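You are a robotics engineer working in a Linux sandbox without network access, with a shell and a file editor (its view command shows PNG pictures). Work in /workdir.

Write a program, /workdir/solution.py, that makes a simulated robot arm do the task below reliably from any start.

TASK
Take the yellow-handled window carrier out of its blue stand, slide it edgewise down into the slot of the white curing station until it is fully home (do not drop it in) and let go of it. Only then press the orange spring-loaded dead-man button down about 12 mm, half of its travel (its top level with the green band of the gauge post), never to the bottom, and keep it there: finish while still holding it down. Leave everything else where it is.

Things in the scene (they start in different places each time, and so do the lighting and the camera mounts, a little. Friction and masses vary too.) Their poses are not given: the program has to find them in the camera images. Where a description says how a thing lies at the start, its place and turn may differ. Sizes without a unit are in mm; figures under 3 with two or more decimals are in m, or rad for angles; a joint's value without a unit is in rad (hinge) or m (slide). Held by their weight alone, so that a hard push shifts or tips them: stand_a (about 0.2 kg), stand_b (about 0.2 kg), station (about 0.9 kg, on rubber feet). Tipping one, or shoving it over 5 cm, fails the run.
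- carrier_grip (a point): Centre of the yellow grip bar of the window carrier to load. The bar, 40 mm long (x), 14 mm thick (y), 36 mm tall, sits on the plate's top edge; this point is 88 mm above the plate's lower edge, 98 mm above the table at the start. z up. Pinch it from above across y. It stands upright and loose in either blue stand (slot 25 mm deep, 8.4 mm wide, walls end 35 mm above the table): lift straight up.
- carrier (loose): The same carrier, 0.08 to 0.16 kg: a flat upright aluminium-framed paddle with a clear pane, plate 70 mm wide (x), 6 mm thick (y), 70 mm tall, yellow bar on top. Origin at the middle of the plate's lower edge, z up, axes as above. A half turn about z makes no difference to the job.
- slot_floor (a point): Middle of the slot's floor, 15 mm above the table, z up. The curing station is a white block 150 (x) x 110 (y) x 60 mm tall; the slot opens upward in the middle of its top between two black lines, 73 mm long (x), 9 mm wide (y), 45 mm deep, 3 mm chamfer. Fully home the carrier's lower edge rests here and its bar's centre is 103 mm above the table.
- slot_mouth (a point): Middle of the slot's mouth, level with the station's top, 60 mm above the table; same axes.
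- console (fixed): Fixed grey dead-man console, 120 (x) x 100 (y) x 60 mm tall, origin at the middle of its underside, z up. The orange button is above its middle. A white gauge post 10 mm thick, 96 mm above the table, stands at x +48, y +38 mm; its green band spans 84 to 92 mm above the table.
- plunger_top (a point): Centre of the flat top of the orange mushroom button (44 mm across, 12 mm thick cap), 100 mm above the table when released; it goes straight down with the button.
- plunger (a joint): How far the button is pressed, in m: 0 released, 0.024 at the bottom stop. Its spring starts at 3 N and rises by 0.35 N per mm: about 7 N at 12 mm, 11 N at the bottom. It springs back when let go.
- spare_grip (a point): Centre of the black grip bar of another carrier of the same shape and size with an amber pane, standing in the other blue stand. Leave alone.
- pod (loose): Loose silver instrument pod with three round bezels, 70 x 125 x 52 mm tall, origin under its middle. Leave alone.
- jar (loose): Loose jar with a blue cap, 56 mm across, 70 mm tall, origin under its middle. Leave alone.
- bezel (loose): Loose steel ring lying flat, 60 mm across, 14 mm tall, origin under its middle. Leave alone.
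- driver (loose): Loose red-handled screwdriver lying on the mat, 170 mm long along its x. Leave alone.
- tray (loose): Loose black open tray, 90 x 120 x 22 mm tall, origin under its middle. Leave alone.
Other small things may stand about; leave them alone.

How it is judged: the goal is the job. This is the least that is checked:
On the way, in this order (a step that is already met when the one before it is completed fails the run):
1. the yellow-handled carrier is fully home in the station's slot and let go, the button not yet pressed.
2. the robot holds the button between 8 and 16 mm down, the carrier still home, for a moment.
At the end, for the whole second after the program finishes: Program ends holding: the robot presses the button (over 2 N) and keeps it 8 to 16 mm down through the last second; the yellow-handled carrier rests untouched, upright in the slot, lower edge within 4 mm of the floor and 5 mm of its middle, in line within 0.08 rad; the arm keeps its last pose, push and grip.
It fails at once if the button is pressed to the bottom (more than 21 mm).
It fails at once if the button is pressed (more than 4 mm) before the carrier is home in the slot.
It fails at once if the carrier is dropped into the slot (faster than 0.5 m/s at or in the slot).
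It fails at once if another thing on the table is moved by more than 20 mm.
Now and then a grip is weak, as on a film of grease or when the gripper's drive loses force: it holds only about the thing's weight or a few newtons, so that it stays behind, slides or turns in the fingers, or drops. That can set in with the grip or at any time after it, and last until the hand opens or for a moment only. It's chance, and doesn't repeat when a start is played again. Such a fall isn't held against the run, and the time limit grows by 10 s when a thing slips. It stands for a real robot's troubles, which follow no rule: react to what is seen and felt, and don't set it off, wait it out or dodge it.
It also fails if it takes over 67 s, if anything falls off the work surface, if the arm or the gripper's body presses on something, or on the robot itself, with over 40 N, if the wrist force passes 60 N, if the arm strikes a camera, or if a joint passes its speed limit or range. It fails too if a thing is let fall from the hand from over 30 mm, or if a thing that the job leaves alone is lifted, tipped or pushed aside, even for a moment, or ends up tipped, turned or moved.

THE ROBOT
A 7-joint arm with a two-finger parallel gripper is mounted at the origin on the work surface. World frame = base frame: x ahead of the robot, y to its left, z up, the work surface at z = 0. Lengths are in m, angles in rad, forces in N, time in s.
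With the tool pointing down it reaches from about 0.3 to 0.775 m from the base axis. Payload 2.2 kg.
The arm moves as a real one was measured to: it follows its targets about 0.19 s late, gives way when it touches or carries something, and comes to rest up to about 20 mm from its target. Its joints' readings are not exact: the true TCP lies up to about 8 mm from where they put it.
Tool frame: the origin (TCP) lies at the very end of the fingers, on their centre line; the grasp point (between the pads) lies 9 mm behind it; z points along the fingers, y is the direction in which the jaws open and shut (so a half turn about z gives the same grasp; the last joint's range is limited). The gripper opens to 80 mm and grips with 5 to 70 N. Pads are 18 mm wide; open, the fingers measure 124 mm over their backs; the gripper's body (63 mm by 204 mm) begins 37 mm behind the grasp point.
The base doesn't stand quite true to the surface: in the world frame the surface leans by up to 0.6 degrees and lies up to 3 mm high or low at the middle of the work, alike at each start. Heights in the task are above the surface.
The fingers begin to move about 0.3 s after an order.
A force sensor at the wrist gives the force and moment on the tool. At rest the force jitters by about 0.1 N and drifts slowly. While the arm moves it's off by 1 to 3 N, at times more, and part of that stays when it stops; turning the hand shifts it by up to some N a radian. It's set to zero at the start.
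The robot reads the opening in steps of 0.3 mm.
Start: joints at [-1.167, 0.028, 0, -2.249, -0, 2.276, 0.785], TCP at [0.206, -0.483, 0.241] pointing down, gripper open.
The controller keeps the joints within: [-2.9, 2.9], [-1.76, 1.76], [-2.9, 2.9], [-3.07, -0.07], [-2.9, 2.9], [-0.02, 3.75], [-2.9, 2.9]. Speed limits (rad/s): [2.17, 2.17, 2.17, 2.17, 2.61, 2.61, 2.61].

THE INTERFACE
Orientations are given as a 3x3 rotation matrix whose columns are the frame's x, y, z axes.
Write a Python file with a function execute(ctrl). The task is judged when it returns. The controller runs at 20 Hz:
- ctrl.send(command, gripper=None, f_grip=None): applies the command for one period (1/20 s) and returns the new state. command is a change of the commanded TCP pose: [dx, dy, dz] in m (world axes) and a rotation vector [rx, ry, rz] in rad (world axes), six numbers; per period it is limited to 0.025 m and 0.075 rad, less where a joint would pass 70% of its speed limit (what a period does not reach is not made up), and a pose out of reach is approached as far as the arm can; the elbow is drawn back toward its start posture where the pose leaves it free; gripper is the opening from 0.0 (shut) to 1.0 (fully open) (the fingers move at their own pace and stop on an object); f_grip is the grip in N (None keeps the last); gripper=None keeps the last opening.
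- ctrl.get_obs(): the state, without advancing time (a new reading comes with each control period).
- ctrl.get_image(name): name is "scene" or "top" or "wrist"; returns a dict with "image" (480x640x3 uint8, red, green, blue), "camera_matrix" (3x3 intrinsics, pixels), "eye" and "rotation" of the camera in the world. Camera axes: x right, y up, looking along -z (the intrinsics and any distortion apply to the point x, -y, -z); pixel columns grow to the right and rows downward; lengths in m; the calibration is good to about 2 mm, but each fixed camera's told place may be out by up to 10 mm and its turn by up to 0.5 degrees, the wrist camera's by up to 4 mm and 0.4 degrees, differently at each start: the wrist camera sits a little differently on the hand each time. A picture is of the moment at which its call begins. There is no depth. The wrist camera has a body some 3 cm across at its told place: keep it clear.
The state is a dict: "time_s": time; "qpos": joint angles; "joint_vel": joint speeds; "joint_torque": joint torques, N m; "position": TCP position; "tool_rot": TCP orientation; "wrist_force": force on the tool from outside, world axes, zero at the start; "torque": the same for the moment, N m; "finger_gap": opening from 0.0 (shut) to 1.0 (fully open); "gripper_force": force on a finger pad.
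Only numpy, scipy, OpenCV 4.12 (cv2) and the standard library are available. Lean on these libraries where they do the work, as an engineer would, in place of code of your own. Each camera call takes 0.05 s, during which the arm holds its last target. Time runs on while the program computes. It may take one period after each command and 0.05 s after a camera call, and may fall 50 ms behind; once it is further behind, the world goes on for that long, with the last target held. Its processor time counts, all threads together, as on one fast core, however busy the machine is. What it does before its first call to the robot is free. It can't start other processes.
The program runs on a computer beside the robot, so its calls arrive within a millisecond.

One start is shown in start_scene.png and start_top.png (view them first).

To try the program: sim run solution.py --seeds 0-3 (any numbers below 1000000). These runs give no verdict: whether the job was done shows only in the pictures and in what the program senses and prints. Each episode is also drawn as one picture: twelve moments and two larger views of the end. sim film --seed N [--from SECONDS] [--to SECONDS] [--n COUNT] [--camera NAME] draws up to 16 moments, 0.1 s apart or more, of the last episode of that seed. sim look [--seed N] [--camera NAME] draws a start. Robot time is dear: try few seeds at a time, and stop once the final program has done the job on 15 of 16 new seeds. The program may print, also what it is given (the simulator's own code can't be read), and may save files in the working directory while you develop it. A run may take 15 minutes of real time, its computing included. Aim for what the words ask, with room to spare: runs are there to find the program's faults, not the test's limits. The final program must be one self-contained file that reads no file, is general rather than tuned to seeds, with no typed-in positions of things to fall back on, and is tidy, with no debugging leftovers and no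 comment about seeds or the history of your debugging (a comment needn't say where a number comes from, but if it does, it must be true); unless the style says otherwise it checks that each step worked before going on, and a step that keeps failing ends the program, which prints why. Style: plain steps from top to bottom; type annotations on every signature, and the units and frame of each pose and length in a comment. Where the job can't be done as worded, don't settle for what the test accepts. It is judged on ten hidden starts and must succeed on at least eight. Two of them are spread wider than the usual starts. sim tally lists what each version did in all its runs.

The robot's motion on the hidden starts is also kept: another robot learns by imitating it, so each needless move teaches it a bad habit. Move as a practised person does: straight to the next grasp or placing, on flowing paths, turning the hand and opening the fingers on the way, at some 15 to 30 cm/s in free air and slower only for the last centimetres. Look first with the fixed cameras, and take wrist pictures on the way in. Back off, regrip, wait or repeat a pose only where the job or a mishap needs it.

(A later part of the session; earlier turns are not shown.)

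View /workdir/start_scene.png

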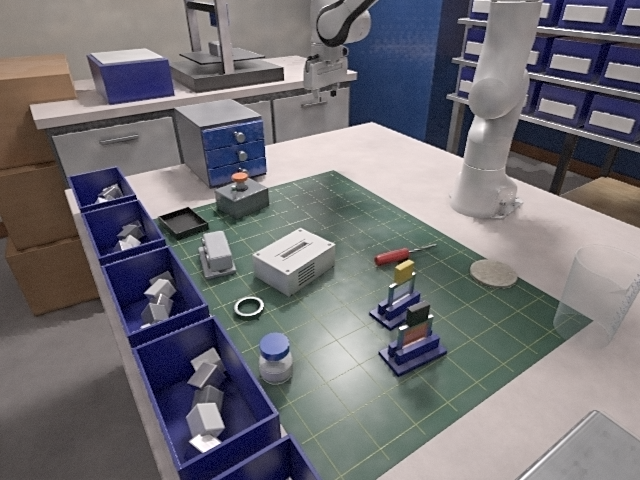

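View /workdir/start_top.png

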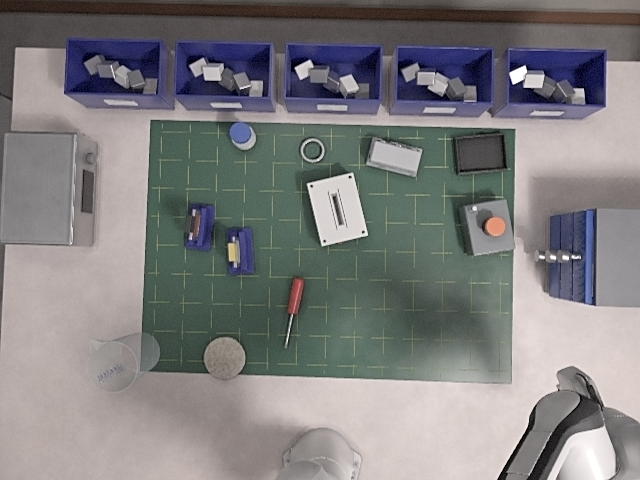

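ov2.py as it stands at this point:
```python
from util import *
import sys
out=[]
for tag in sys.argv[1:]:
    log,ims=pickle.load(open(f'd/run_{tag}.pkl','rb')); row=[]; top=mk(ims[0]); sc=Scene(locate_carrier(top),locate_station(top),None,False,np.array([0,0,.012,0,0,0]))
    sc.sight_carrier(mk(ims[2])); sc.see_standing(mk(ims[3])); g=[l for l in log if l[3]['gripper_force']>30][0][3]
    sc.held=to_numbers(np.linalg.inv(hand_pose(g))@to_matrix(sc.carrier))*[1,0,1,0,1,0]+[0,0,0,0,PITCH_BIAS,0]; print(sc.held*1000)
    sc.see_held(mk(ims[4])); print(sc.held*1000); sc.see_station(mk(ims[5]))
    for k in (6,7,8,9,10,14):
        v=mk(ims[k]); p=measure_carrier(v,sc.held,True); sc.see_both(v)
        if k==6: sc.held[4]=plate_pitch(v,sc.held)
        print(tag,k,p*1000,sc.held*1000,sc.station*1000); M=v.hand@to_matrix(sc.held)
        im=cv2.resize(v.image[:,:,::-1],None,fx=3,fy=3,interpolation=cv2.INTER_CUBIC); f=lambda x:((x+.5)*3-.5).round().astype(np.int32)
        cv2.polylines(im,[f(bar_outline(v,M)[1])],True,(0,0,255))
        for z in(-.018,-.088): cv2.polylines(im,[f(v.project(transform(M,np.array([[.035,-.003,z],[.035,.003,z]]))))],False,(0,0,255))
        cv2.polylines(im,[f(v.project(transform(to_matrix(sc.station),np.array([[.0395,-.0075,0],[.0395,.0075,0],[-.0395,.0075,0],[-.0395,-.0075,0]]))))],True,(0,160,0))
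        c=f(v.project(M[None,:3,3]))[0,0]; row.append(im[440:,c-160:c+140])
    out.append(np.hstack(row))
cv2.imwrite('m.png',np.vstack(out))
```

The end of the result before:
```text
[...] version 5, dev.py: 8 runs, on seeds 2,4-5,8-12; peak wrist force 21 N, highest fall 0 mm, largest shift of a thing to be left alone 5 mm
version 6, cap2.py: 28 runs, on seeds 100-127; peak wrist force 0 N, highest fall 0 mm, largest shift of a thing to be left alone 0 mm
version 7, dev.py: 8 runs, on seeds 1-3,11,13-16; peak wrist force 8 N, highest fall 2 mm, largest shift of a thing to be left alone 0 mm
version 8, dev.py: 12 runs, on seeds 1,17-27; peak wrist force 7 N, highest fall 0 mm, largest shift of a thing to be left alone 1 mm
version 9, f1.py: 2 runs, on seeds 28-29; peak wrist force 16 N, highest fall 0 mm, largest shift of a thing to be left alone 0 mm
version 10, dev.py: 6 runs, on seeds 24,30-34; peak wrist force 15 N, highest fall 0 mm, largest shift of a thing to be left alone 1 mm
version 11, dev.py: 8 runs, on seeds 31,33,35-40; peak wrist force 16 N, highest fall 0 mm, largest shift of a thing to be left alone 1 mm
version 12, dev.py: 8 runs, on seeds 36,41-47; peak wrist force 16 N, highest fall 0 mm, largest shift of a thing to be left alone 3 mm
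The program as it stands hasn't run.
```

```bash
cd /workdir && sed -n 280,475p solution.py
```

```bash
cd /workdir && python ov2.py 1782 0252
```

View /workdir/m.png

```text
def carrier_edges(view: View, carrier: Array) -> tuple[Array, Array]:
    """Points on the edges that show for a pose (4x4, world frame), and the edges' runs; m, carrier frame."""
    corners = bar_outline(view, carrier)[0]
    edges = [(start, run, int(np.linalg.norm(run) / 0.0015))
             for start, run in zip(corners, np.roll(corners, -1, axis=0) - corners) if np.linalg.norm(run) > 0.005]
    across, inward = np.array([0, -2 * SHOULDER[1], 0]), np.array([BAR_HALF[0] - SHOULDER[0], 0, 0])
    edges += [(SHOULDER, across, 10), (SHOULDER, inward, 4), (SHOULDER + across, inward, 4)]
    points = np.vstack([start + np.outer(np.linspace(0.2, 0.8, count), run) for start, run, count in edges])
    return points, np.vstack([np.tile(run, (count, 1)) for _, run, count in edges])


def snap_to_edges(colours: Array, pixels: Array, normals: Array, reach: float) -> tuple[Array, Array]:
    """How far (pixels) along each normal the strongest edge within reach lies, and how strong it is."""
    offsets = np.arange(-reach - 0.5, reach + 0.51, 0.25)
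    lines = (pixels[:, None] + offsets[:, None] * normals[:, None]).astype(np.float32)
    profiles = cv2.remap(colours, lines, None, cv2.INTER_CUBIC, borderMode=cv2.BORDER_REPLICATE)
    slopes = np.linalg.norm(profiles[:, 4:] - profiles[:, :-4], axis=2)
    best = (slopes * np.exp(-0.5 * (offsets[2:-2] / reach) ** 2)).argmax(axis=1)
    return offsets[2:-2][best], slopes[np.arange(len(best)), best]


def ridge_row(view: View, carrier: Array) -> float:
    """Picture row of the bright bevel at the end of a held bar's top, near a rough pose (4x4, world frame)."""
    column, row = view.project(transform(carrier, BAR_RIDGE))[0]
    first = int(np.clip(row - 30, 0, view.image.shape[0] - 60))
    strip = cv2.getRectSubPix(view.image[:, :, 1], (31, 60), (column, first + 29.5), patchType=cv2.CV_32F)
    lines = cv2.morphologyEx(strip.mean(axis=1, keepdims=True), cv2.MORPH_TOPHAT, np.ones((9, 1), np.uint8))
    return first + float(cv2.blur(lines, (1, 5)).argmax())


def measure_carrier(view: View, guess: Array, in_hand: bool) -> Array | None:
    """Pose of the carrier from a wrist picture; None if its bar doesn't show.

    guess and the result are six numbers: in the hand frame if in_hand, else in the world frame.
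    The bar's outline is first laid on the yellow patch, then its edges are drawn onto the picture's.
    """
    frame, spread = (view.hand, HELD_SPREAD) if in_hand else (np.eye(4), STANDING_SPREAD)
    last_row = view.image.shape[0] - 4
    border = yellow_patch(view, transform(frame, guess[:3]))
    if border is None:
        return None
    border = border[border[:, 1] < last_row][::4]

    def solve(misfit: Callable[[Array], Array], start: Array) -> Array:
        return least_squares(lambda pose: np.r_[misfit(pose), (pose - guess) / spread], start, x_scale=spread,
                             loss="soft_l1", f_scale=0.5, max_nfev=15, ftol=3e-3).x

    def outside_outline(pose: Array) -> Array:
        corners = bar_outline(view, frame @ to_matrix(pose))[1]
        normals = normals_of(np.roll(corners, -1, axis=0) - corners)
        return (border @ normals.T - (corners * normals).sum(axis=1)).max(axis=1) + 0.5

    pose = solve(lambda pose: outside_outline(pose) / 8, guess)
    if np.median(abs(outside_outline(pose))) > 2.5:
        return None
    ridge = ridge_row(view, frame @ to_matrix(pose))
    colours = cv2.cvtColor(view.image, cv2.COLOR_RGB2YCrCb).astype(np.float32)
    for reach in (6.0, 2.0):  # pixels
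        carrier = frame @ to_matrix(pose)
        points, runs = carrier_edges(view, carrier)
        pixels = view.project(transform(carrier, points))
        normals = normals_of(view.project(transform(carrier, points + 0.1 * runs)) - pixels)
        offsets, strengths = snap_to_edges(colours, pixels, normals, reach)
        lines = (pixels * normals).sum(axis=1) + offsets
        weights = np.minimum(strengths / 15, 1.0) * (pixels[:, 1] < last_row)
        if in_hand:  # the bar's far end is out of the picture, and the ridge shows its pitch instead
            points, normals = np.vstack([points, BAR_RIDGE]), np.vstack([normals, [0, 1]])
            lines, weights = np.r_[lines, ridge], np.r_[weights, 2.0]
        pose = solve(lambda pose: weights * (
            (view.project(transform(frame @ to_matrix(pose), points)) * normals).sum(axis=1) - lines), pose)
    return pose


def plate_pitch(view: View, held: Array) -> float:
    """The held carrier's pitch (rad, hand frame), corrected by the plate's lower corner if that shows clearly."""
    nudge = 0.01  # rad
    corner = np.array([[SHOULDER[0], across, -PLATE_DROP] for across in np.linspace(-0.0015, 0.0015, 7)])  # m
    pixels, nudged = (view.project(transform(view.hand @ to_matrix(held + [0, 0, 0, 0, turn, 0]), corner))
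                      for turn in (0.0, nudge))
    offsets, strengths = snap_to_edges(view.image.astype(np.float32), pixels, np.array([[0.0, 1.0]]), 12.0)
    offset = np.median(offsets)
    if np.median(strengths) < 8 or np.median(abs(offsets - offset)) > 0.6:
        return float(held[4])
    return float(held[4] + nudge * offset / (nudged - pixels)[0, 1])


# ---------------------------------------------------------------- moving the arm

@dataclass
class Stroke:
    """One smooth change of the hand's target; strokes that overlap in time add up to a flowing path."""
    change: Array    # six numbers (m, rad), world frame
    start: float     # s
    duration: float  # s
    ramp: float      # s spent speeding up, and again slowing down

    def done(self, time: float) -> float:
        """The share (0 to 1) of the change that is made by a time (s)."""
        def run_up(elapsed: float) -> float:
            phase = min(max(elapsed / self.ramp, 0.0), 1.0)
            return self.ramp * (phase ** 3 - phase ** 4 / 2) + max(elapsed - self.ramp, 0.0)

        elapsed, slowing = min(time - self.start, self.duration), self.duration - self.ramp
        return (run_up(elapsed) - run_up(elapsed - slowing)) / slowing


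def jacobian(joints: Array, reach: float) -> Array:
    """6x7: velocity and spin (world axes) per joint speed, of the point reach (m) beyond the last joint."""
    link, axes, origins = np.eye(4), [], []
    for (length, offset, twist), angle in zip(LINKS, joints):
        cos, sin, cos_t, sin_t = np.cos(angle), np.sin(angle), np.cos(twist), np.sin(twist)
        link = link @ [[cos, -sin, 0, length], [sin * cos_t, cos * cos_t, -sin_t, -offset * sin_t],
                       [sin * sin_t, cos * sin_t, cos_t, offset * cos_t], [0, 0, 0, 1]]
        axes.append(link[:3, 2])
        origins.append(link[:3, 3])
    return np.hstack([np.cross(axes, origins[-1] + reach * axes[-1] - np.array(origins)), axes]).T


def friction_lead(joints: Array, yaw: float, rate: Array) -> Array:
    """How far the command must run ahead to overcome the joints' friction if the hand is to move at a rate.

    The result (m, rad) and rate (m/s, rad/s) are six numbers, world frame, for a hand pointing down at yaw.
    """
    tip, flange = jacobian(joints, TCP_REACH), jacobian(joints, FLANGE_REACH)
    tip[3:] = np.array([[0, 0, 1], [-np.sin(yaw), np.cos(yaw), 0], [np.cos(yaw), np.sin(yaw), 0]]) @ tip[3:]
    stiffness = np.diag(JOINT_STIFFNESS) + flange.T @ np.diag(FLANGE_STIFFNESS) @ flange
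    torques = JOINT_FRICTION * np.tanh(np.linalg.pinv(tip) @ rate / CREEP)
    return tip @ np.linalg.solve(stiffness, torques)


class Arm:
    """Leads the hand along strokes, and makes up for the arm's lag, friction and sag."""

    STEP_LIMIT = (0.024, 0.07)                       # m and rad per period
    TRIM_LIMIT = np.array([0.03] * 3 + [0.08] * 3)   # m and rad
    DELAY, DAMPING, INERTIA = 0.075, 0.125, 0.013    # s, s, s^2: the arm as a delayed mass on a spring
    GAIN, TRIM_RATE = 0.4, 2.3                       # feedback on the error (1) and on its sum (1/s)
    CATCH_UP = 5.0                                   # 1/s: turns an error into a rate for the friction lead

    def __init__(self, ctrl: Any) -> None:
        self.ctrl = ctrl
        self.state = ctrl.get_obs()
        self.origin = self.pose       # six numbers, world frame: where the strokes begin
        self.command = self.pose      # six numbers, world frame: what the controller has been told
        self.trim = np.zeros(6)       # m and rad, world frame: summed error
        self.drag = np.zeros(6)       # m and rad, world frame: smoothed friction lead
        self.feedback = np.ones(6)    # 0 on the axes where contact is to guide the hand
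        self.strokes: list[Stroke] = []
        self.opening = FULL_OPENING   # m
        self.holding = False          # whether the carrier ought to be between the fingers
        self.camera_error = 0.0       # m along the hand's y

    @property
    def time(self) -> float:
        """Time of the latest reading, s."""
        return float(self.state["time_s"])

    @property
    def pose(self) -> Array:
        """The hand's measured pose: six numbers, world frame."""
        return to_numbers(hand_pose(self.state))

    @property
    def goal(self) -> Array:
        """Where the strokes end: six numbers, world frame."""
        return self.origin + sum(stroke.change for stroke in self.strokes)

    @property
    def gap(self) -> float:
        """The measured opening, m."""
        return float(self.state["finger_gap"]) * FULL_OPENING

    @property
    def firm(self) -> bool:
        """Whether the fingers press with most of the force they were told."""
        return bool(self.state["gripper_force"] > 0.6 * GRIP_FORCE)

    @property
    def force(self) -> Array:
        """Force on the hand, the sensor's offset included: N, world axes."""
        return np.array(self.state["wrist_force"])

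    def target(self, time: float) -> Array:
        """The hand's target at a time (s): six numbers, world frame."""
        return self.origin + sum(stroke.change * stroke.done(time) for stroke in self.strokes)

    def head_for(self, goal: Array, speed: float = SPEED, ramp: float = 0.45) -> float:
        """Add a stroke to a goal (six numbers, world frame) at up to speed (m/s); returns its end time (s)."""
        change = goal - self.goal
        duration = ramp + max(np.linalg.norm(change[:3]) / speed, np.linalg.norm(change[3:]) / TURN_SPEED, ramp)
        self.strokes.append(Stroke(change, self.time + PERIOD, duration, ramp))
        return self.time + PERIOD + duration

    def halt(self) -> None:
        """Drop the strokes and hold the hand where a contact has stopped it."""
        self.origin, self.strokes = self.pose, []
```

```text
[ -0.1   0.   11.6   0.  -20.3   0. ]
[ -0.9   0.2  10.6   0.  -20.3   0. ]
1782 6 [ -1.2   0.2  10.1  -3.6 -18.3 -10.8] [ -1.2   0.2  10.1   0.  -16.    0. ] [ 525.4   -0.1   67.4 -132.5   -5.2   -4.9]
1782 7 [ -1.3   0.2   9.9  -2.9 -20.7 -17.3] [ -1.3   0.2   9.9   0.  -16.    0. ] [ 525.1    1.2   67.7 -130.8   -5.2   -4.8]
1782 8 [ -1.1   0.5  10.3 -10.1  -9.2  -0.9] [ -1.1   0.5  10.3   0.  -16.    0. ] [ 524.8    1.7   67.5 -130.6   -5.2   -4.8]
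1782 9 [ -1.1   0.4  10.3  -8.9 -16.3  -1.9] [ -1.1   0.4  10.3   0.  -16.    0. ] [ 525.     1.4   67.6 -130.5   -5.2   -4.8]
1782 10 [-1.1  0.5 10.3 -7.7 -1.5 -1.4] [ -1.1   0.5  10.3   0.  -16.    0. ] [ 524.8    1.7   67.4 -130.5   -5.2   -4.8]
1782 14 [-1.1  0.5 10.3 -9.  -2.6 -1.2] [ -1.1   0.5  10.3   0.  -16.    0. ] [ 524.8    1.8   67.4 -130.4   -5.2   -4.8]
[  1.3   0.   12.2   0.  -23.9   0. ]
[ -0.5   0.3  11.9   0.  -23.9   0. ]
0252 6 [ -0.5   0.4  11.9  -2.9 -10.9  -0.7] [ -0.5   0.4  11.9   0.  -18.3   0. ] [ 523.4 -138.4   60.3   66.6   -4.7   -8.3]
0252 7 [-0.5  0.4 11.9 -2.  -9.2 -0.7] [ -0.5   0.4  11.9   0.  -18.3   0. ] [ 523.2 -136.4   61.    70.6   -4.8   -8.2]
0252 8 [-0.2  0.4 12.6 -0.8 -1.3 -0.1] [ -0.2   0.4  12.6   0.  -18.3   0. ] [ 523.1 -135.7   61.3   70.6   -4.9   -8.2]
0252 9 [-0.5  0.4 12.1 -2.5 -6.  -0.5] [ -0.5   0.4  12.1   0.  -18.3   0. ] [ 523.3 -136.1   61.8   70.2   -4.9   -8.2]
0252 10 [-0.3  0.4 12.4 -1.3 -1.8 -0.3] [ -0.3   0.4  12.4   0.  -18.3   0. ] [ 523.2 -135.8   61.3   71.    -4.9   -8.2]
0252 14 [-0.4  0.3 12.1 -0.6 -1.5 -0.2] [ -0.4   0.3  12.1   0.  -18.3   0. ] [ 523.3 -135.8   61.5   71.8   -4.9   -8.2]
```

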